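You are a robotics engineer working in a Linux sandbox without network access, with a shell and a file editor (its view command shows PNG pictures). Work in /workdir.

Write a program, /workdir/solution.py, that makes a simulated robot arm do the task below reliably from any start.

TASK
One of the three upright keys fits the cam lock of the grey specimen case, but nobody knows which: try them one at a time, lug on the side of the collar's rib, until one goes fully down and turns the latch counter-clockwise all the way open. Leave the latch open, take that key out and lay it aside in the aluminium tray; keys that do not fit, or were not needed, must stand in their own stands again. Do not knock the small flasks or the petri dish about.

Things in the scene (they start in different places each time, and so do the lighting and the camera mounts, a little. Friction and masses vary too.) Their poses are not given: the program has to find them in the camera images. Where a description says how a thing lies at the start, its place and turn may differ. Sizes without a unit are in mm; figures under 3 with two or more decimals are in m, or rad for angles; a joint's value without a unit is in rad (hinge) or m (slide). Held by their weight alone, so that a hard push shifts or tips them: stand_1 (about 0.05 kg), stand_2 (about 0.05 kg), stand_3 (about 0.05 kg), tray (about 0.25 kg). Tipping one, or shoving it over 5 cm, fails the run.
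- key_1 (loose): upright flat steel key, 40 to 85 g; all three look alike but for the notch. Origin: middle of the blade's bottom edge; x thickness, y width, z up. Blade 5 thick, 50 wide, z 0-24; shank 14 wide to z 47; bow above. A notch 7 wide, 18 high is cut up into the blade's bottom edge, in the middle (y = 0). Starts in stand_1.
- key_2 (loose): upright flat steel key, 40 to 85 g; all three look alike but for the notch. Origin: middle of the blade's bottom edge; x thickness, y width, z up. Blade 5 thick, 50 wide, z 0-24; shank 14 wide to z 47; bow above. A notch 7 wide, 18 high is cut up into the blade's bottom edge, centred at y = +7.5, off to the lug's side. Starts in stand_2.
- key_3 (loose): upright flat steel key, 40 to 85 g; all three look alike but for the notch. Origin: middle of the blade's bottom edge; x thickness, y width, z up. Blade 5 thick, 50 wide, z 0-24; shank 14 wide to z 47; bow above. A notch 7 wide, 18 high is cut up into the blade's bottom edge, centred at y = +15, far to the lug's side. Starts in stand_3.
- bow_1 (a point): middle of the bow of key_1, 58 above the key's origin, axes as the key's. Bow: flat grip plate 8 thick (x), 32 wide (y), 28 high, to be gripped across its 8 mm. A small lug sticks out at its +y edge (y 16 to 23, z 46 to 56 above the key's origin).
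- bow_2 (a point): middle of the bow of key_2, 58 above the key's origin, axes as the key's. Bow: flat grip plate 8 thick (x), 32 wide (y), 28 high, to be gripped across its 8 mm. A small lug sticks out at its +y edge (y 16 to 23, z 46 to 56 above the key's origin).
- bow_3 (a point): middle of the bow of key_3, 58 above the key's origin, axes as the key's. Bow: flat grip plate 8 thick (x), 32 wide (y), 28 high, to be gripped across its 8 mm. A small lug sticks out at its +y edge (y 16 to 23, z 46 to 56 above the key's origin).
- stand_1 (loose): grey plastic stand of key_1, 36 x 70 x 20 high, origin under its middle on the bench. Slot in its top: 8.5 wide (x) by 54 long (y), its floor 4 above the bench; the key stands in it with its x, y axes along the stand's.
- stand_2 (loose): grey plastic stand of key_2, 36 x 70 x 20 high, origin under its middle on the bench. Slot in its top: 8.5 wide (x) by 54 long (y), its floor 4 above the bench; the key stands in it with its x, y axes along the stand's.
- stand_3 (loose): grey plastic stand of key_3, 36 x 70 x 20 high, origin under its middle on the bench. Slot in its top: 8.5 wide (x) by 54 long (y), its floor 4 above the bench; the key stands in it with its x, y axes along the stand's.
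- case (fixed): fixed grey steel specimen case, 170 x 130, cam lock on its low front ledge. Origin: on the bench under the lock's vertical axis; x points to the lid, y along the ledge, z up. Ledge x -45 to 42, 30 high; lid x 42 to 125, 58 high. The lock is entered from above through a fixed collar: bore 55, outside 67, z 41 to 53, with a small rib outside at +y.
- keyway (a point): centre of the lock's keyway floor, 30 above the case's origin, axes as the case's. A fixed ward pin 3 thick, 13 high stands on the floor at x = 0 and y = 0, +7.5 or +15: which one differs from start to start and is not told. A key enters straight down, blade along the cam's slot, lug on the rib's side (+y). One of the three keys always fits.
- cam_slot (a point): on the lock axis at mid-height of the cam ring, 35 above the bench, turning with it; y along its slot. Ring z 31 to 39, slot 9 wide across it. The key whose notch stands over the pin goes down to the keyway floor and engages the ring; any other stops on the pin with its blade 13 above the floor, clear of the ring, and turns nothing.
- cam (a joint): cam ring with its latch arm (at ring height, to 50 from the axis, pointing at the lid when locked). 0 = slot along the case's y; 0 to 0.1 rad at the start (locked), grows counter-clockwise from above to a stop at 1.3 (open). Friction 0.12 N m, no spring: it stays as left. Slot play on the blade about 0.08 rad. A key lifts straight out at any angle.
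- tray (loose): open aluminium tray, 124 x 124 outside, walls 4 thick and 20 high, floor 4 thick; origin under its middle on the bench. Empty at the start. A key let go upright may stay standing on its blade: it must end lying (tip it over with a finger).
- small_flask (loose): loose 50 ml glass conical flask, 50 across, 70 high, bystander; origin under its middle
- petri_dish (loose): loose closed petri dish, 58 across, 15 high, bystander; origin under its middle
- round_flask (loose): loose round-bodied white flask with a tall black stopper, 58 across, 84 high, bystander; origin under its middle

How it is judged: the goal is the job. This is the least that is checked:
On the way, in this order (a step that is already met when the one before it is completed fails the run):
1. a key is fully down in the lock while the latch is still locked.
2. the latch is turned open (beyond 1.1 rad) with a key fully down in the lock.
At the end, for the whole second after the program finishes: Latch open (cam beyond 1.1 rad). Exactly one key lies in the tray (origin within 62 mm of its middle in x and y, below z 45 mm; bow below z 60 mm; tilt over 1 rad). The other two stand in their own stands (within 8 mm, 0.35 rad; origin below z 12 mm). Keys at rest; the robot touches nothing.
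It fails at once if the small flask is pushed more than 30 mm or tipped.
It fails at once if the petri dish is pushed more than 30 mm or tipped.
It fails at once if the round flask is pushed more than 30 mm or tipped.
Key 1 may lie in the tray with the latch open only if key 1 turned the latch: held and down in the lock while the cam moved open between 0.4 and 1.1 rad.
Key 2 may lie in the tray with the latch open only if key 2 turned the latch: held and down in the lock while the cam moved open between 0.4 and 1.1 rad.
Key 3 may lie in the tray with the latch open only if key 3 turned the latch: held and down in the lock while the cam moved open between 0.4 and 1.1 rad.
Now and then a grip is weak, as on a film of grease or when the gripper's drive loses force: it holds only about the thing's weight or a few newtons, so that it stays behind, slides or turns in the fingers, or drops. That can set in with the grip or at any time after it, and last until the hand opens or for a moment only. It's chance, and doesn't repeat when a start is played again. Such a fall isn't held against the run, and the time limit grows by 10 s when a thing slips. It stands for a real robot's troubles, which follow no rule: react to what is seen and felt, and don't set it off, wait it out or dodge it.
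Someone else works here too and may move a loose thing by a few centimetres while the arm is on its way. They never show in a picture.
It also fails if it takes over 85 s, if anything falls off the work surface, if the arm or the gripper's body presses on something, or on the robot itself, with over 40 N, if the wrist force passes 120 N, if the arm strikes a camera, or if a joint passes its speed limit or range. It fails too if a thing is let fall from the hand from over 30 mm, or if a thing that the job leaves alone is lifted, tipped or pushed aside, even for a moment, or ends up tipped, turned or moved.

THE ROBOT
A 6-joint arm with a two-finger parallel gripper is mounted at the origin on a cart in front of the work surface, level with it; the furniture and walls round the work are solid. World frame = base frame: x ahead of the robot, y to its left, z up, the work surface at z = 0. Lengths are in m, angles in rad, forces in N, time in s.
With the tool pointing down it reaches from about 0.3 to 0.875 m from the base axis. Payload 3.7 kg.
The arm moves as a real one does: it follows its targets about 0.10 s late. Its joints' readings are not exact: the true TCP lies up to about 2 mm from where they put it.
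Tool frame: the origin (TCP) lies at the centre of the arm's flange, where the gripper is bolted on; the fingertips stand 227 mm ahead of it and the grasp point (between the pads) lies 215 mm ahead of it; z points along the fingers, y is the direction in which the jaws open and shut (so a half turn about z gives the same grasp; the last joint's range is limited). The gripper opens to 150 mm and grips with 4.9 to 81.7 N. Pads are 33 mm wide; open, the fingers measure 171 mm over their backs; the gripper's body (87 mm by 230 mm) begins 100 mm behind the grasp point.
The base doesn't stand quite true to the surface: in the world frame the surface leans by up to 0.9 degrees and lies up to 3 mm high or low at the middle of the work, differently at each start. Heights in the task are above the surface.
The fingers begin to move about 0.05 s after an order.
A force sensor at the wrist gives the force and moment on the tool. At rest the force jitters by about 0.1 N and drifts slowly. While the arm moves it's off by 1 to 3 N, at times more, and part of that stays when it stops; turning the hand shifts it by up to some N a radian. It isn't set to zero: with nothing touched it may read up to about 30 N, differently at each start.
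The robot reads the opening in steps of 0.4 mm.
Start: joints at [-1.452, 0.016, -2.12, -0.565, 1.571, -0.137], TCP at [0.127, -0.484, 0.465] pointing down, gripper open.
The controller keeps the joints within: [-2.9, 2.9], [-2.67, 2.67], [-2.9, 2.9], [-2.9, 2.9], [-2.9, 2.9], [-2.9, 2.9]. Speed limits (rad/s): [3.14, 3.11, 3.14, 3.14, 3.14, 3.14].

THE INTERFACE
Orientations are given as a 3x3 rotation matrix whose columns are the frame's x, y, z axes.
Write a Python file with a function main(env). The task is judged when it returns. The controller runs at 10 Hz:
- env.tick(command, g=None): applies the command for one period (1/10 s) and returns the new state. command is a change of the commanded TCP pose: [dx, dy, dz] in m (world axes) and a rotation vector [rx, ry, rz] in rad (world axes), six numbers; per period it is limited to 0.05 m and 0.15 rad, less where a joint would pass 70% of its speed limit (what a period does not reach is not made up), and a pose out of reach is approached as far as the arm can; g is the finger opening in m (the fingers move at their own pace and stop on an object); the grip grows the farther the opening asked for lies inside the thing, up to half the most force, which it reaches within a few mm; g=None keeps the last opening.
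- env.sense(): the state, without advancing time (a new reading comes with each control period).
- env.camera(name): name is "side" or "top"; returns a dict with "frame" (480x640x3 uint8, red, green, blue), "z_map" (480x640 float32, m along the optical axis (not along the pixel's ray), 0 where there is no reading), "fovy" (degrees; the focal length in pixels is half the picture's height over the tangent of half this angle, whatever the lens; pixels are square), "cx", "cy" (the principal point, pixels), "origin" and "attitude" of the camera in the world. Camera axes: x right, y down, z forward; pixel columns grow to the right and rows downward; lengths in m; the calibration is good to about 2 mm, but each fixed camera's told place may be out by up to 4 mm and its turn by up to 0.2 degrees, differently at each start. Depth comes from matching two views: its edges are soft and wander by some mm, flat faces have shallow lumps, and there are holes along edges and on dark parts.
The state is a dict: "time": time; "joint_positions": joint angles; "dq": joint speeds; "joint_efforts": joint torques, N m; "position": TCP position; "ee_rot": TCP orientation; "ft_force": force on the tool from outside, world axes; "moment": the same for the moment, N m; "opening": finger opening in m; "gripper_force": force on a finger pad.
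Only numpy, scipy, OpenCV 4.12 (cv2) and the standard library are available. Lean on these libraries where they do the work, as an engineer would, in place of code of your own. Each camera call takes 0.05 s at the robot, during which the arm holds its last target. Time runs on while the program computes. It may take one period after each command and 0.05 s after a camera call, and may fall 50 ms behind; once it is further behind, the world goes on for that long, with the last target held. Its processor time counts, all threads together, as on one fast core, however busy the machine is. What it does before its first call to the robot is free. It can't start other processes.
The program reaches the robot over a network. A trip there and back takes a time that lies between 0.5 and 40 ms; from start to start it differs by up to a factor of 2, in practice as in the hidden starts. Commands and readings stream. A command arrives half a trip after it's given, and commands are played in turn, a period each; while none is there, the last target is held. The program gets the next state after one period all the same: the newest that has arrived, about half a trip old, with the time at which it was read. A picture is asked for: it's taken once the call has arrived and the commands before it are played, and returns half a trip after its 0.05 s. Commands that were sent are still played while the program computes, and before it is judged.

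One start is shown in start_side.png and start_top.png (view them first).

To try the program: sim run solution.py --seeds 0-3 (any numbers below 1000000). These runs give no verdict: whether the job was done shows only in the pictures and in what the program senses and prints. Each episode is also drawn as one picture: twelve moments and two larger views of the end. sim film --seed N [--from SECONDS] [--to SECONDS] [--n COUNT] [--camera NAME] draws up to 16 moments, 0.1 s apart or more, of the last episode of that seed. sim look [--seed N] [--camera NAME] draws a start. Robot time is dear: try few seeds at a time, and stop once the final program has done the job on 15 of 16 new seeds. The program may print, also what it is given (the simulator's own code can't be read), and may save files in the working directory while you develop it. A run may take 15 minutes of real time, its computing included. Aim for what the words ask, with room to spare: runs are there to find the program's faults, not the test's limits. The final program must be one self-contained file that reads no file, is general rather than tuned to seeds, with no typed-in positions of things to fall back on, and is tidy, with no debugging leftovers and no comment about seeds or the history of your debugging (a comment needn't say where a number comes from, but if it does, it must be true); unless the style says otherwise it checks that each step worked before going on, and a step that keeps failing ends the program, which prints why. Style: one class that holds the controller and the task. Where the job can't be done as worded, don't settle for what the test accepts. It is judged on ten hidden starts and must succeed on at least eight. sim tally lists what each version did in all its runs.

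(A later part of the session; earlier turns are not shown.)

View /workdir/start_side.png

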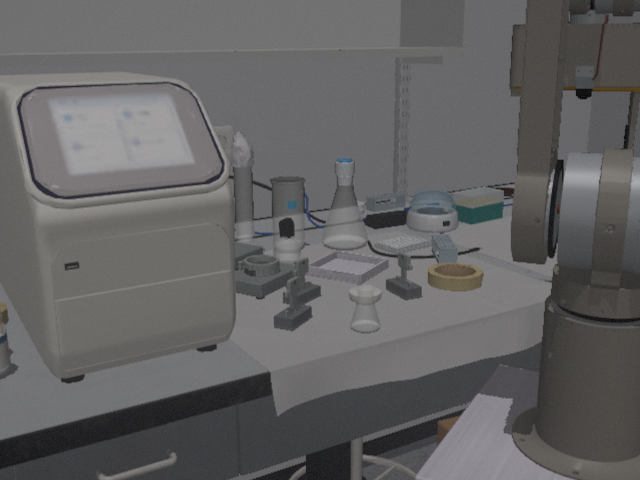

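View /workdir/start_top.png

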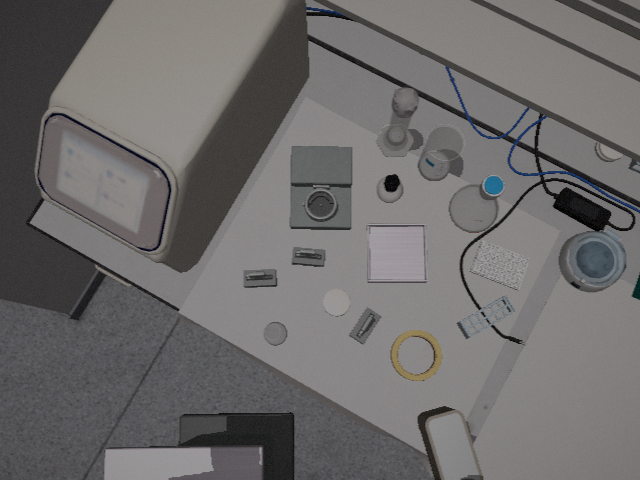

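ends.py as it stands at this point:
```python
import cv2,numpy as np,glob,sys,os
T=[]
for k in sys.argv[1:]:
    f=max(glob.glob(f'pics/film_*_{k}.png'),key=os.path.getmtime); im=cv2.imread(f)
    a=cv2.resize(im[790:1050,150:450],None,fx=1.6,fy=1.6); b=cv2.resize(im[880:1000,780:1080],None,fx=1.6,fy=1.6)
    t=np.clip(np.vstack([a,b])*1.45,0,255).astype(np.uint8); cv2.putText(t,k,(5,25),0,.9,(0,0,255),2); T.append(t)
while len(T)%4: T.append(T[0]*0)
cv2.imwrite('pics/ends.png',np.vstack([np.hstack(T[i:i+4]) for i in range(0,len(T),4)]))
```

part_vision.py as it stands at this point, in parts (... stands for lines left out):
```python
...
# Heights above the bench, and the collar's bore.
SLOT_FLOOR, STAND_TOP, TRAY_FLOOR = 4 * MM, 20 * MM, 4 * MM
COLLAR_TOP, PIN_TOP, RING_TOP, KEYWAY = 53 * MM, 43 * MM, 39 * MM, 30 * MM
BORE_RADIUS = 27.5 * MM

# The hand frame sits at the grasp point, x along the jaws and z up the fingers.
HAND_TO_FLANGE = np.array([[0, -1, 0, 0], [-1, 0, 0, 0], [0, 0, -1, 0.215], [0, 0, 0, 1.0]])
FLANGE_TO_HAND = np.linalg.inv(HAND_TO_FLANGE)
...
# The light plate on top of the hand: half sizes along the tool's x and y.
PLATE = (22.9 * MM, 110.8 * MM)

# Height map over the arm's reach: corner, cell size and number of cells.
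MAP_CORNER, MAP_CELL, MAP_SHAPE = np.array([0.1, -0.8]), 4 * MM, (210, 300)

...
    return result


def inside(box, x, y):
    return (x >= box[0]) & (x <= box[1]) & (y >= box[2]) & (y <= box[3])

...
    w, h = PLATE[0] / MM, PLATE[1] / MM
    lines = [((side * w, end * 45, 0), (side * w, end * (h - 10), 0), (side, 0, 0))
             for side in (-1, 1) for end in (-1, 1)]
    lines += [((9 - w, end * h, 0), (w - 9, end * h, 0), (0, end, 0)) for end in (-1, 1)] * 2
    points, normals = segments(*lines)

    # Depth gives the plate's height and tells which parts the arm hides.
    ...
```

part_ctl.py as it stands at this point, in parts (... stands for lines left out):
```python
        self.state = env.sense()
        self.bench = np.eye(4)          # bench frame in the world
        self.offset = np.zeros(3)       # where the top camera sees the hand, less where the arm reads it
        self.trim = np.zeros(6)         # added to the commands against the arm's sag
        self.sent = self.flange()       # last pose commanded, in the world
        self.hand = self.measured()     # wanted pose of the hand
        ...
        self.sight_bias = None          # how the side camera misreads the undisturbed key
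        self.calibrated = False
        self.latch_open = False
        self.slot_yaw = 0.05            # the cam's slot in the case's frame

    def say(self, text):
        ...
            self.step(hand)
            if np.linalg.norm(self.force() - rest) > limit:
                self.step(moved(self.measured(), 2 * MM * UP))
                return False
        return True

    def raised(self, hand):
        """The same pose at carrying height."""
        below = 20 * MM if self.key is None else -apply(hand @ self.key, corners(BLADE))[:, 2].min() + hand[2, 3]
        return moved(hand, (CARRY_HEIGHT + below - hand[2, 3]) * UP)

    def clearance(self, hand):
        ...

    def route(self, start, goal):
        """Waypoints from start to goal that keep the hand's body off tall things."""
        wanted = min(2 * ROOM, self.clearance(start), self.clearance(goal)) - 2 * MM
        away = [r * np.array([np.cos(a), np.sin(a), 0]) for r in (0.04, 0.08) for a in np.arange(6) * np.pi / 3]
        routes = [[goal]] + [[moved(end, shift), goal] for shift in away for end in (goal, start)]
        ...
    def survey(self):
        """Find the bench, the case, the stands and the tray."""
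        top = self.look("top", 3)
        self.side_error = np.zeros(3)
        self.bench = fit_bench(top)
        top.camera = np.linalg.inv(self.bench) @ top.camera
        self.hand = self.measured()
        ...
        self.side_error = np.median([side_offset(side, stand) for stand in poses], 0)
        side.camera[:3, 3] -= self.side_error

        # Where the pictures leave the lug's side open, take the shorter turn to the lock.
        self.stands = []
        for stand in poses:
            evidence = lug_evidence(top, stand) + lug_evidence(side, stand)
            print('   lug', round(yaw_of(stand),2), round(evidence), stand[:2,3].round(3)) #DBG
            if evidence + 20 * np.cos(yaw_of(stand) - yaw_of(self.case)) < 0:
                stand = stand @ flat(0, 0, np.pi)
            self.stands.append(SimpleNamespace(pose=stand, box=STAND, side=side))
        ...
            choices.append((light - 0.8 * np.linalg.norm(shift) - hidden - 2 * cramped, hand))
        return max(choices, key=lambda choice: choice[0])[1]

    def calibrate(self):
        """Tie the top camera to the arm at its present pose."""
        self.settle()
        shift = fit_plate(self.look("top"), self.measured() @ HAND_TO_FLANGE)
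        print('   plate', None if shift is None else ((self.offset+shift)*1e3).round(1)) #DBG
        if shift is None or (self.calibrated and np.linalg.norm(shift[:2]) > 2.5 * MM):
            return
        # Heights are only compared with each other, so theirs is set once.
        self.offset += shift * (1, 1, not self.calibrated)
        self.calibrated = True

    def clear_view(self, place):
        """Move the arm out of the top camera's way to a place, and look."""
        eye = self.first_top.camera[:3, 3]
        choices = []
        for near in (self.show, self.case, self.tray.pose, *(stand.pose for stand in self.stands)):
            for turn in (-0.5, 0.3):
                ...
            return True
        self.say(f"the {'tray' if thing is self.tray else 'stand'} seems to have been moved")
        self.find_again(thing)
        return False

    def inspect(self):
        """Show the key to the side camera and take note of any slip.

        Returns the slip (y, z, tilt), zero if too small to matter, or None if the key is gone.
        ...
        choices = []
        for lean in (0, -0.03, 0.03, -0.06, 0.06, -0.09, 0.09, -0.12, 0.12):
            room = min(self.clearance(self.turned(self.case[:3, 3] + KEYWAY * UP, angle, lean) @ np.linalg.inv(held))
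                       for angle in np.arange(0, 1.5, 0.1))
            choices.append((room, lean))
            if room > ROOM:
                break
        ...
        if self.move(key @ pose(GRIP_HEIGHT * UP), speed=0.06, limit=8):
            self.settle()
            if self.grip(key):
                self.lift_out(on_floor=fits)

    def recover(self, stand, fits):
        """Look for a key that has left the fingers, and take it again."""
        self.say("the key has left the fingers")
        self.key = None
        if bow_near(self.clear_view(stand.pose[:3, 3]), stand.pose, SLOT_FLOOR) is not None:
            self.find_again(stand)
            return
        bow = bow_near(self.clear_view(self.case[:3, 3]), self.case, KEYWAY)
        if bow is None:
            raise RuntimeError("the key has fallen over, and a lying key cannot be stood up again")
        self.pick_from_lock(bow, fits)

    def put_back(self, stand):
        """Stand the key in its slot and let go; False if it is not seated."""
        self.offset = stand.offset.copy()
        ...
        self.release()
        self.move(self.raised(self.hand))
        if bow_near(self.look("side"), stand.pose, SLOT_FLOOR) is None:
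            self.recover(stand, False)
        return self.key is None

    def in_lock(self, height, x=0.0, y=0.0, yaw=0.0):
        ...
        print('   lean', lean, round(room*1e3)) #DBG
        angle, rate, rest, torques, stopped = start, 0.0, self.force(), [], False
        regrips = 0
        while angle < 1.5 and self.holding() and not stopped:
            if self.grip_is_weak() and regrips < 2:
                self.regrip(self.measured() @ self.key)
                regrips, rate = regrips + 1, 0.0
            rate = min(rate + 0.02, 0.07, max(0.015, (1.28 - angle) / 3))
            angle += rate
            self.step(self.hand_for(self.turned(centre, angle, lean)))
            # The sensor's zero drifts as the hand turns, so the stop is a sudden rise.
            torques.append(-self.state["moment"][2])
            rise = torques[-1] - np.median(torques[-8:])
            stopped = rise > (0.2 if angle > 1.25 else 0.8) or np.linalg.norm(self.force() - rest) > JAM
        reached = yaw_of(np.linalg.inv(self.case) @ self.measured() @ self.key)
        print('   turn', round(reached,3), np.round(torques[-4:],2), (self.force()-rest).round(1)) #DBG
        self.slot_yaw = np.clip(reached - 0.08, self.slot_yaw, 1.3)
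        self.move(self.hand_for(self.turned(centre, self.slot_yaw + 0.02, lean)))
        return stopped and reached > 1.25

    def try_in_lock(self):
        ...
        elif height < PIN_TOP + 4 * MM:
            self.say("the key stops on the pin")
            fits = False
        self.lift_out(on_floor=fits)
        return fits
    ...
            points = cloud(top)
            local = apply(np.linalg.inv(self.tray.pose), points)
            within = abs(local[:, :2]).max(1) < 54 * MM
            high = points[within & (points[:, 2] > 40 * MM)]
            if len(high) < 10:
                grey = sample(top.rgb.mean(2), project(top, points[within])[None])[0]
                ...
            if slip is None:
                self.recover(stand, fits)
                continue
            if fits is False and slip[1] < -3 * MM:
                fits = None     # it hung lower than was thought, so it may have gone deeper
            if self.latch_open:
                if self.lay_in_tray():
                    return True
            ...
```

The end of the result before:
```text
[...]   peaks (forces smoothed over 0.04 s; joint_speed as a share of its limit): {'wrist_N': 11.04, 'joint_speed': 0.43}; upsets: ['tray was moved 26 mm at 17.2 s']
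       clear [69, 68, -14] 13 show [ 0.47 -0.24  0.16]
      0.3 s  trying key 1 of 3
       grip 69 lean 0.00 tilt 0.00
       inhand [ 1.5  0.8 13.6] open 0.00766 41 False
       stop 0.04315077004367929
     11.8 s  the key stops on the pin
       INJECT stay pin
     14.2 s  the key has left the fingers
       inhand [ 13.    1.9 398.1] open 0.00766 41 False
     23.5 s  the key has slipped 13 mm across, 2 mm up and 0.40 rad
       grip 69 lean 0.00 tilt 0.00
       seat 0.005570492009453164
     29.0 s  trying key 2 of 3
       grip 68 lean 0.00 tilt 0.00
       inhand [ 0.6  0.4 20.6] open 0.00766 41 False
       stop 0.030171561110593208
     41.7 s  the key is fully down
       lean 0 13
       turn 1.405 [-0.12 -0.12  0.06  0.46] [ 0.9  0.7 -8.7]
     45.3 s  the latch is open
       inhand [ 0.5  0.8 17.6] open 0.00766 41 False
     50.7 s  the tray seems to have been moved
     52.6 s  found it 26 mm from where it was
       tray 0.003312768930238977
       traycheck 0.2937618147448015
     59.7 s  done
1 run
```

```bash
cd /workdir; python3 ends.py 21 6 16 20; grep -c 'plate None' all_out.txt; python3 - <<'E'
s=open('part_vision.py').read()
def rep(a,b):
    global s
    assert a in s,a
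    s=s.replace(a,b)
rep("BORE_RADIUS = 27.5 * MM\n","BORE_RADIUS = 27.5 * MM\nCAM_LOCKED, CAM_OPEN, CAM_PLAY = 0.05, 1.3, 0.08\n")
rep("# Height map over the arm's reach: corner","# Height map in front of the robot: corner")
rep("for end in (-1, 1)] * 2\n","for end in (-1, 1)] * 2   # short, so twice\n")
rep('''def inside(''','''def wrist_angle(hand):
    """About where the arm's last joint stands for a pose of the hand."""
    return wrapped(np.arctan2(hand[1, 3], hand[0, 3]) + np.pi / 2 - yaw_of(hand))


def inside(''')
open('part_vision.py','w').write(s)
s=open('part_ctl.py').read()
def cut(a,b,new):
    global s
    i=s.index(a); j=s.index(b,i); s=s[:i]+new+s[j:]
rep("self.slot_yaw = 0.05            #","self.slot_yaw = CAM_LOCKED      #")
rep("""        self.trim = np""","""        self.side_error = np.zeros(3)   # where the side camera sees things, less where the top camera does
        self.trim = np""")
rep("""        self.side_error = np.zeros(3)
""","")
rep('''        wanted = min(2 * ROOM''','''        swing = wrist_angle(goal) - wrist_angle(start)
        if abs(swing) > 2.8:    # in two halves, lest the wrist go round the way of its limit
            half = flat(*self.show[:2, 3], yaw_of(start) - swing / 2, goal[2, 3])
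            return self.route(start, half) + self.route(half, goal)
        wanted = min(2 * ROOM''')
rep("take the shorter turn to the lock.","take the one that needs less turning of the wrist.")
rep("evidence + 20 * np.cos(yaw_of(stand) - yaw_of(self.case)) < 0","evidence + 25 * np.cos(yaw_of(stand) - yaw_of(self.case) - CAM_OPEN / 2) < 0")
rep("self.slot_yaw = np.clip(reached - 0.08, self.slot_yaw, 1.3)","self.slot_yaw = np.clip(reached - CAM_PLAY, self.slot_yaw, CAM_OPEN)")
rep("while angle < 1.5 and","while angle < CAM_OPEN + 0.2 and")
rep("(1.28 - angle) / 3","(CAM_OPEN - angle) / 3")
rep("angle > 1.25 else","angle > CAM_OPEN - 0.05 else")
rep("reached > 1.25","reached > CAM_OPEN - 0.05")
rep("np.arange(0, 1.5, 0.1))\n            choices","np.arange(0, CAM_OPEN + 0.15, 0.1))\n            choices")
rep("""            if fits is False and slip[1] < -3 * MM:
                fits = None     # it hung lower than was thought, so it may have gone deeper
""","""            # A key that sits otherwise than was thought did not stop at the height that was thought.
            if fits is False and slip[1] < -3 * MM:
                fits = None
            elif fits and slip[1] > 8 * MM and self.slot_yaw == CAM_OPEN and not self.latch_open:
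                fits, self.slot_yaw = None, CAM_LOCKED
""")
cut("    def calibrate(","    def clear_view",'''    def calibrate(self):
        """Tie the top camera to the arm at its present pose; a later failure keeps the last result."""
        for _ in range(1 if self.calibrated else 3):
            self.settle()
            shift = fit_plate(self.look("top"), self.measured() @ HAND_TO_FLANGE)
            print('   plate', None if shift is None else ((self.offset+shift)*1e3).round(1)) #DBG
            if shift is not None and np.linalg.norm(shift[:2]) < (3 if self.calibrated else 12) * MM:
                # Heights are only compared with each other, so their part is set once.
                self.offset += shift * (1, 1, not self.calibrated)
                self.calibrated = True
                return
        if not self.calibrated:
            raise RuntimeError("the top camera cannot make out the hand")

''')
cut("    def recover(","    def put_back",'''    def recover(self, stand, fits):
        """Look for a key that has left the fingers: in its stand or in the lock, the nearer first."""
        self.say("the key has left the fingers")
        self.key = None
        places = [(stand.pose, SLOT_FLOOR), (self.case, KEYWAY)]
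        for place, floor in places if fits is None else places[::-1]:
            bow = bow_near(self.clear_view(place[:3, 3]), place, floor)
            if bow is not None:
                return self.pick_from_lock(bow, fits) if place is self.case else self.find_again(stand)
        raise RuntimeError("the key has fallen over, and a lying key cannot be stood up again")

''')
rep("in its stand or in the lock, the nearer first.","in its stand or in the lock.")
rep("self.recover(stand, False)\n        return self.key is None","self.recover(stand, None)\n        return self.key is None")
rep('''            return False
        self.release()
        self.move(moved(self.hand, spot''','''            return False
        if not self.is_in_place(self.tray):
            return False
        self.release()
        self.move(moved(self.hand, spot''')
rep("(points[:, 2] > 40 * MM)]","(points[:, 2] > 40 * MM) & (points[:, 2] < 90 * MM)]")
rep("self.lift_out(on_floor=fits)\n        return fits","self.lift_out(on_floor=bool(fits))\n        return fits")
rep("self.lift_out(on_floor=fits)","self.lift_out(on_floor=bool(fits))")
rep("below = 20 * MM if self.key is None else -apply(hand @ self.key, corners(BLADE))[:, 2].min() + hand[2, 3]\n        return moved(hand, (CARRY_HEIGHT + below - hand[2, 3]) * UP)","lowest = hand[2, 3] - 20 * MM if self.key is None else apply(hand @ self.key, corners(BLADE))[:, 2].min()\n        return moved(hand, (CARRY_HEIGHT - lowest) * UP)")
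open('part_ctl.py','w').write(s)
E
cat > build.sh <<'E'
cat part_vision.py part_ctl.py | grep -v '#DBG' > solution.py
E
sh build.sh; cat solution.py; awk 'length>120' solution.py
```

View /workdir/pics/ends.png

```text
0
"""Try three keys in a cam lock, open the latch and lay the fitting key in the tray.

Poses are kept in the bench frame (z = 0 on the work surface). Things are found
roughly in the top camera's depth map and then fitted to its colour picture. The
camera is tied to the arm by finding the hand's top plate in the same picture,
the side camera watches the key in the fingers, and the height at which a key
stops in the lock tells whether it fits.
"""
from types import SimpleNamespace

import cv2
import numpy as np
from scipy import ndimage
from scipy.optimize import least_squares
from scipy.spatial.transform import Rotation

MM = 1e-3
UP = np.array([0.0, 0.0, 1.0])

# Shapes as boxes (x0, x1, y0, y1, z0, z1) in mm, each in its thing's own frame.
BLADE = (-2.5, 2.5, -25, 25, 0, 24)
SHANK = (-2.5, 2.5, -7, 7, 24, 44)
BOW = (-4, 4, -16, 16, 44, 72)
LUG = (-3, 3, 16, 23, 46, 56)
STAND = (-18, 18, -35, 35, 0, 20)
SLOT = (-4.25, 4.25, -27, 27, 20, 20)
LEDGE = (-45, 42, -65, 65, 0, 30)
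TRAY = (-62, 62, -62, 62, 0, 20)
FINGER = (4, 16, -16.2, 16.2, -13.5, 45)
BEVEL = 0.8
# The hand's housing, its bracket and the wrist, in the hand frame.
BODY = ((-116, 116, -28, 28, 100, 215), (-22, 22, 0, 62, 80, 135), (-45, 45, -45, 45, 215, 340))
LID = (42, 125, -65, 65, 0, 58)

# Heights above the bench, and the collar's bore.
SLOT_FLOOR, STAND_TOP, TRAY_FLOOR = 4 * MM, 20 * MM, 4 * MM
COLLAR_TOP, PIN_TOP, RING_TOP, KEYWAY = 53 * MM, 43 * MM, 39 * MM, 30 * MM
BORE_RADIUS = 27.5 * MM
CAM_LOCKED, CAM_OPEN, CAM_PLAY = 0.05, 1.3, 0.08

# The hand frame sits at the grasp point, x along the jaws and z up the fingers.
HAND_TO_FLANGE = np.array([[0, -1, 0, 0], [-1, 0, 0, 0], [0, 0, -1, 0.215], [0, 0, 0, 1.0]])
FLANGE_TO_HAND = np.linalg.inv(HAND_TO_FLANGE)
GRIP_HEIGHT = 50 * MM      # grasp point above the key's origin
CARRY_HEIGHT = 105 * MM    # of the lowest point of key or fingers, clear of keys and flasks
OPEN, SHUT = 44 * MM, 0.0
ROOM = 12 * MM             # wanted between the hand's body and tall things
NUDGE, TOUCH, JAM = 0.65, 3.0, 25.0   # N: a key sliding in a weak grip, a firm contact, a collision
FIRM_GRIP = 35.0           # N on a pad

# The light plate on top of the hand: half sizes along the tool's x and y.
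PLATE = (22.9 * MM, 110.8 * MM)

# Height map in front of the robot: corner, cell size and number of cells.
MAP_CORNER, MAP_CELL, MAP_SHAPE = np.array([0.1, -0.8]), 4 * MM, (210, 300)


# ---------------------------------------------------------------- geometry

def pose(position=(0, 0, 0), rotvec=(0, 0, 0)):
    matrix = np.eye(4)
    matrix[:3, :3] = cv2.Rodrigues(np.asarray(rotvec, float))[0]
    matrix[:3, 3] = position
    return matrix


def flat(x, y, yaw, z=0.0):
    """Upright pose on the bench."""
    return pose((x, y, z), (0, 0, yaw))


def yaw_of(matrix):
    return np.arctan2(matrix[1, 0], matrix[0, 0])


def tilt_of(matrix):
    """Turn about the x axis."""
    return np.arctan2(matrix[2, 1], matrix[2, 2])


def wrapped(angle):
    return (angle + np.pi) % (2 * np.pi) - np.pi


def apply(matrix, points):
    return np.asarray(points) @ matrix[:3, :3].T + matrix[:3, 3]


def between(a, b):
    """Shift and rotation vector, in the common frame, that lead from pose a to b."""
    turn = Rotation.from_matrix(b[:3, :3] @ a[:3, :3].T).as_rotvec()
    return np.r_[b[:3, 3] - a[:3, 3], turn]


def moved(matrix, step):
    """The inverse of between(); the step may leave out the rotation."""
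    result = matrix.copy()
    result[:3, 3] += step[:3]
    if len(step) > 3:
        result[:3, :3] = pose(rotvec=step[3:])[:3, :3] @ matrix[:3, :3]
    return result


def wrist_angle(hand):
    """About where the arm's last joint stands for a pose of the hand."""
    return wrapped(np.arctan2(hand[1, 3], hand[0, 3]) + np.pi / 2 - yaw_of(hand))


def inside(box, x, y):
    return (x >= box[0]) & (x <= box[1]) & (y >= box[2]) & (y <= box[3])


def corners(box):
    return np.array([(x, y, z) for x in box[:2] for y in box[2:4] for z in box[4:]]) * MM


# ---------------------------------------------------------------- pictures

def make_view(shots, world_to_bench):
    """Average of a camera's shots, with the camera's pose in the bench frame."""
    first = shots[0]
    depths = np.array([shot["z_map"] for shot in shots])
    readings = (depths > 0).sum(0, dtype=np.float32)
    camera = pose(first["origin"])
    camera[:3, :3] = first["attitude"]
    return SimpleNamespace(
        rgb=np.mean([shot["frame"] for shot in shots], 0, dtype=np.float32),
        depth=depths.sum(0) / np.maximum(readings, 1),
        focal=depths.shape[1] / 2 / np.tan(np.radians(first["fovy"]) / 2),
        centre=np.array([first["cx"], first["cy"]]),
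        camera=world_to_bench @ camera)


def project(view, points):
    local = (points - view.camera[:3, 3]) @ view.camera[:3, :3]
    return view.centre + view.focal * local[..., :2] / local[..., 2:]


def cloud(view, stride=1):
    v, u = np.nonzero(view.depth[::stride, ::stride])
    v, u = v * stride, u * stride
    z = view.depth[v, u]
    xy = (np.c_[u, v] - view.centre) * (z / view.focal)[:, None]
    return apply(view.camera, np.c_[xy, z])


def sample(image, pixels):
    return cv2.remap(image, pixels.astype(np.float32), None, cv2.INTER_LINEAR,
                     borderMode=cv2.BORDER_REPLICATE)


def window(view, points, margin):
    """Slices of the picture that hold the points."""
    pixels = project(view, points)
    size = np.array(view.depth.shape[::-1])
    low = np.clip(pixels.min(0) - margin, 0, size - 2).astype(int)
    high = np.clip(pixels.max(0) + margin + 1, low + 2, size).astype(int)
    return np.s_[low[1]:high[1], low[0]:high[0]]


def fit_bench(view):
    """Pose of the work surface, from a view in the world frame."""
    points = cloud(view, 3)
    reach = np.hypot(points[:, 0], points[:, 1])
    points = points[(reach > 0.3) & (reach < 0.875)]
    design = np.c_[points[:, :2], np.ones(len(points))]
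    plane = np.zeros(3)
    for band in (20, 10, 6, 4, 4):
        near = abs(points[:, 2] - design @ plane) < band * MM
        plane = np.linalg.lstsq(design[near], points[near, 2], rcond=None)[0]
    return pose((0, 0, plane[2]), (plane[1], -plane[0], 0))


def height_map(view):
    """Mean height in each cell, in mm; unseen cells take their nearest neighbour's."""
    points = cloud(view)
    cells = np.rint((points[:, :2] - MAP_CORNER) / MAP_CELL).astype(int)
    keep = ((cells >= 0) & (cells < MAP_SHAPE)).all(1)
    index = np.ravel_multi_index(cells[keep].T, MAP_SHAPE)
    size = MAP_SHAPE[0] * MAP_SHAPE[1]
    count = np.bincount(index, minlength=size).reshape(MAP_SHAPE)
    total = np.bincount(index, np.maximum(points[keep, 2], -4 * MM), size).reshape(MAP_SHAPE)
    nearest = ndimage.distance_transform_edt(count == 0, return_distances=False, return_indices=True)
    return (total / np.maximum(count, 1) / MM)[tuple(nearest)].astype(np.float32)


def match_shape(heights, shape, radius, yaws, ceiling, count=1):
    """Best places of a shape in a height map, as (rms misfit in mm, pose).

    shape(x, y) gives the expected heights, NaN where anything may stand.
    """
    heights = np.minimum(heights, ceiling)
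    half = int(radius / MAP_CELL)
    x, y = np.mgrid[-half:half + 1, -half:half + 1] * MAP_CELL / MM
    misfits = []
    for yaw in yaws:
        c, s = np.cos(yaw), np.sin(yaw)
        template = shape(c * x + s * y, c * y - s * x).astype(np.float32)
        mask = np.isfinite(template).astype(np.float32)
        template = cv2.GaussianBlur(np.nan_to_num(template), (0, 0), 0.7)
        misfits.append(cv2.matchTemplate(heights, template, cv2.TM_SQDIFF, mask=mask) / mask.sum())
    best, turn = np.min(misfits, 0), np.argmin(misfits, 0)
    found = []
    for _ in range(count):
        i, j = np.unravel_index(best.argmin(), best.shape)
        place = MAP_CORNER + (np.array([i, j]) + half) * MAP_CELL
        found.append((np.sqrt(max(best[i, j], 0)), flat(*place, yaws[turn[i, j]])))
        cv2.circle(best, (int(j), int(i)), half, 1e9, -1)
    return found


def case_shape(x, y):
    height = np.select([np.hypot(x, y) < 33, inside(LEDGE, x, y), inside(LID, x, y)], [41, 30, 58], 0.0)
    return np.where(inside((-57, 137, -73, 73), x, y), height, np.nan)


def stand_shape(x, y, ridge=62):
    height = np.select([inside((-5, 5, -19, 19), x, y), inside(STAND, x, y)], [ridge, 20], 0.0)
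    return np.where(inside((-28, 28, -43, 43), x, y), height, np.nan)


def tray_shape(x, y):
    ring = np.maximum(abs(x), abs(y))
    return np.select([ring < 56, ring < 64, ring < 74], [6, 13, 0], np.nan)


def fit_edges(view, image, outline, start, searches):
    """Fit an outline to the edges in a one-channel image.

    outline(params) gives points and the directions in which the image falls
    there. Returns the parameters and which of the points lie on an edge.
    """
    params = np.array(start, float)
    for reach in searches:
        points, normals = outline(params)
        pixels = project(view, points)
        across = project(view, points + normals * MM) - pixels
        across /= np.linalg.norm(across, axis=1, keepdims=True)
        offsets = np.arange(-reach - 1, reach + 1.1, 0.25)
        profile = sample(image, pixels[:, None] + offsets[:, None] * across[:, None])
        fall = -ndimage.gaussian_filter1d(profile, 2.5, axis=1, order=1)
        peak = 1 + fall[:, 1:-1].argmax(1)
        before, strength, after = (fall[np.arange(len(peak)), peak + i] for i in (-1, 0, 1))
        fine = np.clip((after - before) / np.maximum(4 * strength - 2 * (before + after), 1e-9), -1, 1)
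        edges = pixels + (offsets[peak] + 0.25 * fine)[:, None] * across
        strong = strength > 0.3 * np.percentile(strength, 75)

        def misfit(p):
            return ((project(view, outline(p)[0]) - edges) * across).sum(1)

        # Solved for the change in thousandths, which suits lengths and angles alike.
        change = least_squares(lambda c: misfit(params + c * MM)[strong], 0 * params, f_scale=0.4,
                               loss="soft_l1" if reach > 2 else "cauchy", ftol=1e-4).x
        params = params + change * MM
    return params, strong & (abs(misfit(params)) < 0.8)


def segments(*lines):
    """Points and normals along straight edges, each (start, end, normal) in mm."""
    points = [np.linspace(a, b, int(np.linalg.norm(np.subtract(a, b)) / 2)) for a, b, _ in lines]
    normals = [np.tile(line[2], (len(p), 1)) for line, p in zip(lines, points)]
    return np.vstack(points) * MM, np.vstack(normals).astype(float)


def fit_case(view, rough):
    """Pose of the case: the turn from its straight edges, the place from the bore."""
    grey = np.log(view.rgb.mean(2) + 5)
    angles = np.linspace(0, 2 * np.pi, 90, endpoint=False)
    radial = np.c_[np.cos(angles), np.sin(angles), 0 * angles]
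    (x, y, radius), on_bore = fit_edges(
        view, grey, lambda p: (radial * p[2] + (p[0], p[1], COLLAR_TOP), -radial),
        (*rough[:2, 3], BORE_RADIUS), (5, 2, 1))
    if on_bore.mean() < 0.6 or abs(radius - BORE_RADIUS) > 2 * MM:
        raise RuntimeError("the lock's collar is not where the case should have it")

    # The lid's front edge and the ledge's, both lit from above with a darker face below.
    points, normals = segments(((42, -60, 58), (42, 60, 58), (-1, 0, 0)),
                               ((-45, -60, 30), (-45, 60, 30), (-1, 0, 0)))

    def fronts(p):
        case = flat(x, y, p[0])
        shifts = np.where(points[:, :1] > 0, p[1], p[2])
        return apply(case, points + normals * shifts), normals @ case[:3, :3].T

    (yaw, *_), on_front = fit_edges(view, grey, fronts, (yaw_of(rough), 0, 0), (5, 2, 1))
    if on_front.mean() < 0.4:
        raise RuntimeError("the case's edges cannot be made out")
    return flat(x, y, yaw)


def fit_plate(view, flange):
    """How far the camera sees the hand's top plate from the flange's pose, or None."""
    w, h = PLATE[0] / MM, PLATE[1] / MM
    lines = [((side * w, end * 45, 0), (side * w, end * (h - 10), 0), (side, 0, 0))
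             for side in (-1, 1) for end in (-1, 1)]
    lines += [((9 - w, end * h, 0), (w - 9, end * h, 0), (0, end, 0)) for end in (-1, 1)] * 2   # short, so twice
    points, normals = segments(*lines)

    # Depth gives the plate's height and tells which parts the arm hides.
    inner = apply(flange, points - normals * 13 * MM)
    distance = (inner - view.camera[:3, 3]) @ view.camera[:3, 2]
    rise = distance - sample(view.depth, project(view, inner)[None])[0]
    seen = abs(rise) < 15 * MM
    if seen.sum() < 40:
        return None
    lift = np.median(rise[seen])
    points, normals = apply(flange, points[seen]), normals[seen]
    ends = normals[:, 1] != 0
    normals = normals @ flange[:3, :3].T

    # The plate is bluer than its rim, in the light as in the shade.
    blueness = np.log((view.rgb[..., 2] + 3) / (view.rgb[..., 0] + 3))
    shift, on_edge = fit_edges(view, blueness, lambda p: (points + (*p, lift), normals), (0, 0), (7, 2, 1))
    if (on_edge & ends).sum() < 14 or (on_edge & ~ends).sum() < 25:
        return None
    return np.r_[shift, lift]


# Corner numbers, as corners() lists them, round each face of a box: -x, +x, -y, +y, top.
FACES = np.array([(0, 1, 3, 2), (4, 6, 7, 5), (0, 4, 5, 1), (2, 3, 7, 6), (1, 5, 7, 3)])
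FACE_AXIS = np.array([0, 0, 1, 1, 2])


def draw_boxes(view, pixels, solids, softness):
    """Share of each pixel that each shade covers; the last row is the background's.

    solids are (pose, box, shade), from back to front. A box's x, y and top
    faces take the shades shade, shade + 1 and shade + 2. Edges are `softness`
    pixels wide.
    """
    cover = np.zeros((max(solid[2] for solid in solids) + 4, len(pixels)), np.float32)
    cover[-1] = 1
    for frame, box, shade in solids:
        quads = project(view, apply(frame, corners(box)))[FACES].astype(np.float32)
        sides = quads[:, (1, 2, 3, 0)] - quads
        facing = sides[:, 0, 0] * sides[:, 1, 1] - sides[:, 0, 1] * sides[:, 1, 0] < -1e-3
        quads, sides = quads[facing], sides[facing]
        inward = sides[..., ::-1] * np.float32([1, -1]) / np.linalg.norm(sides, axis=2, keepdims=True)
        distance = inward @ pixels.T - (inward * quads).sum(2, keepdims=True)
        edge = np.clip(distance / np.float32(softness) + 0.5, 0, 1)
        faces = np.maximum(edge[:, 0] + edge[:, 2] - 1, 0) * np.maximum(edge[:, 1] + edge[:, 3] - 1, 0)
        cover *= np.maximum(1 - faces.sum(0), 0)
        cover[shade + FACE_AXIS[facing]] += faces
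    return cover


def pixel_grid(area):
    v, u = np.mgrid[area]
    return np.c_[u.ravel(), v.ravel()].astype(np.float32)


def painted_over(view, area, solids, softness):
    """That part of the picture with the solids painted over from their surroundings."""
    patch = view.rgb[area].round().astype(np.uint8)
    hidden = draw_boxes(view, pixel_grid(area), solids, softness)[-1] < 0.98
    return cv2.inpaint(patch, hidden.reshape(patch.shape[:2]).astype(np.uint8), 2, cv2.INPAINT_NS).astype(np.float32)
< truncated lines 358-859 >
..., 3] + KEYWAY * UP, angle, lean) @ np.linalg.inv(held))
                       for angle in np.arange(0, CAM_OPEN + 0.15, 0.1))
            choices.append((room, lean))
            if room > ROOM:
                break
        return max(choices)[::-1]

    def turned(self, centre, angle, lean):
        """Pose of the key in the lock, turned by the angle and leaning about the cam ring's middle."""
        ring = pose(5 * MM * UP, (0, lean * np.clip(angle / 0.5, 0, 1), 0))
        return pose(centre, (0, 0, yaw_of(self.case) + angle)) @ ring @ pose(-5 * MM * UP)

    def choose_grip(self, stand):
        """Pose of the key in its stand at the grip, and of the hand.

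        Beside a tall thing the hand leans the key over within the slot's play
        and, if that is not enough, tilts about the axis of its jaws.
        """
        options = [(lean, tilt) for lean in (0, -0.06, 0.06, -0.12, 0.12, -0.18, 0.18, -0.26, 0.26)
                   for tilt in (0, 0.15, -0.15, 0.3, -0.3, 0.45, -0.45, 0.6, -0.6)]
        options.sort(key=lambda option: abs(option[0]) + abs(option[1]) + (abs(option[0]) > 0.2))
        choices, lock_room = [], {}
        for lean, tilt in options:
            key = stand.pose @ pose((SLOT_FLOOR + 8 * MM) * UP, (0, lean, 0)) @ pose(-8 * MM * UP)
            grip = pose(GRIP_HEIGHT * UP, (tilt, 0, 0))
            room = min(self.clearance(moved(key @ grip, rise * UP)) for rise in (0, 0.05, 0.1))
            if room > 0 and tilt:
                if tilt not in lock_room:
                    lock_room[tilt] = self.choose_lean(np.linalg.inv(grip))[1]
                room = min(room, lock_room[tilt])
            choices.append((room, key, key @ grip))
            if room > ROOM:
                break
        room, key, hand = max(choices, key=lambda choice: choice[0])
        if room < 1 * MM:
            raise RuntimeError("the hand has no room to take the key")
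        return key, hand

    def grip(self, key):
        """Shut the fingers on the bow of the key at that pose, and again if the grip is weak."""
        self.key, self.sight_bias, self.yielded = None, None, False
        for _ in range(3):
            self.set_fingers(SHUT)
            if not 6 * MM < self.state["opening"] < 10 * MM:
                self.say(f"the fingers shut to {self.state['opening'] / MM:.0f} mm, not on a bow")
                self.set_fingers(OPEN)
                return False
            if not self.grip_is_weak():
                held = np.linalg.inv(self.measured()) @ key
                self.key, self.faltered = pose((0, *held[1:3, 3]), (tilt_of(held), 0, 0)), False
                return True
            self.say("the grip is weak")
            self.set_fingers(OPEN / 2)
        raise RuntimeError("the gripper keeps gripping weakly")

    def regrip(self, key):
        """Renew a weak grip on a key that stands on a floor at that pose."""
        self.say("the grip has gone weak: gripping anew")
        self.set_fingers(OPEN / 2)
        if not self.grip(key):
            raise RuntimeError("the key cannot be gripped again")

    def release(self):
        self.set_fingers(OPEN * 0.65)
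        self.key = None

    def lift_out(self, on_floor=False):
        """Draw the key up out of a slot; one that stood on a floor is set back if the grip fails."""
        for _ in range(3):
            start = self.measured() @ self.key
            if not self.move(moved(self.hand, 24 * MM * UP), speed=0.08, limit=JAM):
                raise RuntimeError("the key is stuck")
            if not (on_floor and self.holding() and self.grip_is_weak()):
                return
            self.move(self.hand_for(start), speed=0.02, limit=8)
            self.wait(2)
            self.regrip(start)
        raise RuntimeError("the grip keeps failing")

    def pick(self, stand):
        for _ in range(4):
            self.opening = OPEN
            key, hand = self.choose_grip(stand)
            self.travel(self.raised(hand))
            self.calibrate()
            stand.offset = self.offset.copy()
            if not self.is_in_place(stand):
                continue
            if not self.move(hand, speed=0.12, limit=8):
                self.say("the fingers met something on the way down")
            else:
                self.settle()
                if not self.is_in_place(stand):
                    continue
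                if self.grip(key):
                    self.lift_out(on_floor=True)
                    return
            self.find_again(stand)
        raise RuntimeError("the key cannot be taken from its stand")

    def pick_from_lock(self, bow, fits):
        """Take a key that was left standing or leaning in the lock."""
        slot = self.case @ flat(0, 0, self.slot_yaw)
        across = np.clip(apply(np.linalg.inv(slot), bow)[1], -15 * MM, 15 * MM)
        key = slot @ pose(KEYWAY * UP if fits else (0, across, RING_TOP))
        if fits:
            key = self.turned(key[:3, 3], self.slot_yaw, self.choose_lean(pose(-GRIP_HEIGHT * UP))[0])
        self.opening = 1.8 * OPEN
        self.travel(self.raised(key))
        self.calibrate()
        if self.move(key @ pose(GRIP_HEIGHT * UP), speed=0.06, limit=8):
            self.settle()
            if self.grip(key):
                self.lift_out(on_floor=bool(fits))

    def recover(self, stand, fits):
        """Look for a key that has left the fingers: in its stand or in the lock."""
        self.say("the key has left the fingers")
        self.key = None
        places = [(stand.pose, SLOT_FLOOR), (self.case, KEYWAY)]
        for place, floor in places if fits is None else places[::-1]:
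            bow = bow_near(self.clear_view(place[:3, 3]), place, floor)
            if bow is not None:
                return self.pick_from_lock(bow, fits) if place is self.case else self.find_again(stand)
        raise RuntimeError("the key has fallen over, and a lying key cannot be stood up again")

    def put_back(self, stand):
        """Stand the key in its slot and let go; False if it is not seated."""
        self.offset = stand.offset.copy()
        for _ in range(3):
            key, _ = self.choose_grip(stand)
            key[:3, 3] = stand.pose[:3, 3] + (STAND_TOP + 6 * MM) * UP
            self.travel(self.hand_for(key))
            self.settle()
            if self.is_in_place(stand):
                break
        else:
            raise RuntimeError("the stand does not stay in place")
        height = self.feel_down(SLOT_FLOOR - 3 * MM)
        if height is not None and height > SLOT_FLOOR + 6 * MM:
            self.say("the key did not go into its slot")
            self.lift_out()
            self.find_again(stand)
        if not self.holding() or self.key_height() > SLOT_FLOOR + 8 * MM:
            return False
        self.release()
        self.move(self.raised(self.hand))
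        if bow_near(self.look("side"), stand.pose, SLOT_FLOOR) is None:
            self.recover(stand, None)
        return self.key is None

    def in_lock(self, height, x=0.0, y=0.0, yaw=0.0):
        """Hand pose that has the key over the cam's slot, give or take."""
        return self.hand_for(self.case @ flat(0, 0, self.slot_yaw, height) @ flat(x, y, yaw))

    def insert(self):
        """Lower the key into the lock; returns the height at which it stops, or None."""
        self.travel(self.in_lock(COLLAR_TOP + 6 * MM))
        self.calibrate()
        self.wait(2)
        height = self.feel_down(KEYWAY - 3 * MM)
        on_collar = [(0, y * MM, 0) for y in (1.5, -1.5, 3, -3)]
        on_ring = [(x * MM, 0, yaw) for x, yaw in ((1.3, 0.04), (-1.3, 0.04), (-1.3, -0.04), (1.3, -0.04), (3, 0), (-3, 0))]
        for low, high, trials in ((PIN_TOP + 6 * MM, np.inf, on_collar), (KEYWAY + 4 * MM, RING_TOP + 1.6 * MM, on_ring)):
            for trial in trials:
                if height is None or not low < height < high:
                    break
                self.move(moved(self.hand, 2 * MM * UP))
                self.move(self.in_lock(height + 2 * MM, *trial))
                self.wait(1)
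                height = self.feel_down(KEYWAY - 3 * MM)
        return height

    def turn(self):
        """Turn the key counter-clockwise until the cam's stop is felt."""
        start = yaw_of(np.linalg.inv(self.case) @ self.hand @ self.key)
        centre = (self.hand @ self.key)[:3, 3]
        lean, room = self.choose_lean(self.key)
        angle, rate, rest, torques, stopped = start, 0.0, self.force(), [], False
        regrips = 0
        while angle < CAM_OPEN + 0.2 and self.holding() and not stopped:
            if self.grip_is_weak() and regrips < 2:
                self.regrip(self.measured() @ self.key)
                regrips, rate = regrips + 1, 0.0
            rate = min(rate + 0.02, 0.07, max(0.015, (CAM_OPEN - angle) / 3))
            angle += rate
            self.step(self.hand_for(self.turned(centre, angle, lean)))
            # The sensor's zero drifts as the hand turns, so the stop is a sudden rise.
            torques.append(-self.state["moment"][2])
            rise = torques[-1] - np.median(torques[-8:])
            stopped = rise > (0.2 if angle > CAM_OPEN - 0.05 else 0.8) or np.linalg.norm(self.force() - rest) > JAM
        reached = yaw_of(np.linalg.inv(self.case) @ self.measured() @ self.key)
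        self.slot_yaw = np.clip(reached - CAM_PLAY, self.slot_yaw, CAM_OPEN)
        self.move(self.hand_for(self.turned(centre, self.slot_yaw + 0.02, lean)))
        return stopped and reached > CAM_OPEN - 0.05

    def try_in_lock(self):
        """Returns whether the key fits, or None if the trial told nothing."""
        height = self.insert()
        fits = None
        if height is None:
            self.say("the key met no firm stop in the lock")
        elif height < KEYWAY + 4 * MM:
            self.say("the key is fully down")
            fits = True
            self.latch_open = self.turn()
            self.say("the latch is open" if self.latch_open else "the latch's stop was not felt")
        elif height < PIN_TOP + 4 * MM:
            self.say("the key stops on the pin")
            fits = False
        self.lift_out(on_floor=bool(fits))
        return fits

    def lay_in_tray(self):
        """Set the blade down in the tray and let the key sink over onto a finger."""
        for _ in range(3):
            yaws = yaw_of(self.hand) + np.arange(-4, 5) * 0.3
            rooms = [min(self.clearance(flat(*self.tray.pose[:2, 3], yaw, GRIP_HEIGHT) @ pose((x, 0, 0)))
                         for x in (-0.035, 0.025)) for yaw in yaws]
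            yaw = yaws[np.argmax(np.minimum(rooms, 0.04) - 0.005 * abs(yaws - yaws[4]))]
            spot = flat(*self.tray.pose[:2, 3], yaw) @ pose((-30 * MM, 0, 0))
            self.travel(self.hand_for(spot @ pose(30 * MM * UP)))
            if self.is_in_place(self.tray):
                break
        else:
            raise RuntimeError("the tray does not stay in place")
        self.move(self.hand_for(spot @ pose((TRAY_FLOOR + 7 * MM) * UP)), speed=0.06, limit=8)
        self.wait(2)
        height = self.feel_down(TRAY_FLOOR - 4 * MM)
        if not self.holding():
            self.key = None
            return True
        if height is not None and height > TRAY_FLOOR + 8 * MM:
            self.say("the key did not reach the tray's floor")
            self.lift_out()
            self.find_again(self.tray)
            return False
        if not self.is_in_place(self.tray):
            return False
        self.release()
        self.move(moved(self.hand, spot[:3, 0] * 62 * MM - 6 * MM * UP), speed=0.045, limit=JAM)
        return True

    def check_tray(self):
        """See that the key lies in the tray, and tip it over if it stands."""
        for _ in range(3):
            top = self.clear_view(self.tray.pose[:3, 3])
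            points = cloud(top)
            local = apply(np.linalg.inv(self.tray.pose), points)
            within = abs(local[:, :2]).max(1) < 54 * MM
            high = points[within & (points[:, 2] > 40 * MM) & (points[:, 2] < 90 * MM)]
            if len(high) < 10:
                grey = sample(top.rgb.mean(2), project(top, points[within])[None])[0]
                if (abs(grey / np.median(grey) - 1) > 0.06).mean() < 0.03:
                    raise RuntimeError("the key is not to be seen in the tray")
                return
            self.say("the key still stands in the tray")
            bow = high[:, :2].mean(0)
            normal = np.linalg.svd(high[:, :2] - bow, full_matrices=False)[2][1]
            normal *= np.sign(normal @ (self.tray.pose[:2, 3] - bow)) or 1
            yaw = wrapped(2 * np.arctan2(normal[1], normal[0])) / 2
            self.opening = SHUT
            self.travel(flat(*bow - 0.03 * normal, yaw, 0.065))
            self.move(moved(self.hand, np.r_[0.04 * normal, 0]), speed=0.05, limit=8)
        raise RuntimeError("the key does not lie down in the tray")

    def try_key(self, stand):
        """Take one key to the lock, and on to the tray if it fits or back if not."""
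        fits = None
        for _ in range(10):
            if self.key is None:
                self.pick(stand)
            slip = self.inspect()
            if slip is None:
                self.recover(stand, fits)
                continue
            # A key that sits otherwise than was thought did not stop at the height that was thought.
            if fits is False and slip[1] < -3 * MM:
                fits = None
            elif fits and slip[1] > 8 * MM and self.slot_yaw == CAM_OPEN and not self.latch_open:
                fits, self.slot_yaw = None, CAM_LOCKED
            if self.latch_open:
                if self.lay_in_tray():
                    return True
            elif fits is False or slip.any():
                if self.put_back(stand) and fits is False:
                    return False
            else:
                fits = self.try_in_lock()
        raise RuntimeError("the trials with one key keep failing")

    def run(self):
        self.survey()
        for number, stand in enumerate(self.stands * 2):
            self.say(f"trying key {number % 3 + 1} of 3")
            if self.try_key(stand):
                break
        else:
            raise RuntimeError("no key opens the lock")
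        self.check_tray()
        self.say("done")


def main(env):
    robot = KeyRobot(env)
    try:
        robot.run()
    except RuntimeError as error:
        robot.say(f"giving up: {error}")
                body = apply(hand, [(x, 0, z) for x in (-0.08, 0, 0.08) for z in (0.12, 0.2)] + [(0, 0, 0), (0, 0, 0.3)])
            self.say(f"the key has slipped {slip[0] / MM:.0f} mm across, {slip[1] / MM:.0f} mm up and {slip[2]:.2f} rad")
        on_ring = [(x * MM, 0, yaw) for x, yaw in ((1.3, 0.04), (-1.3, 0.04), (-1.3, -0.04), (1.3, -0.04), (3, 0), (-3, 0))]
        for low, high, trials in ((PIN_TOP + 6 * MM, np.inf, on_collar), (KEYWAY + 4 * MM, RING_TOP + 1.6 * MM, on_ring)):
```

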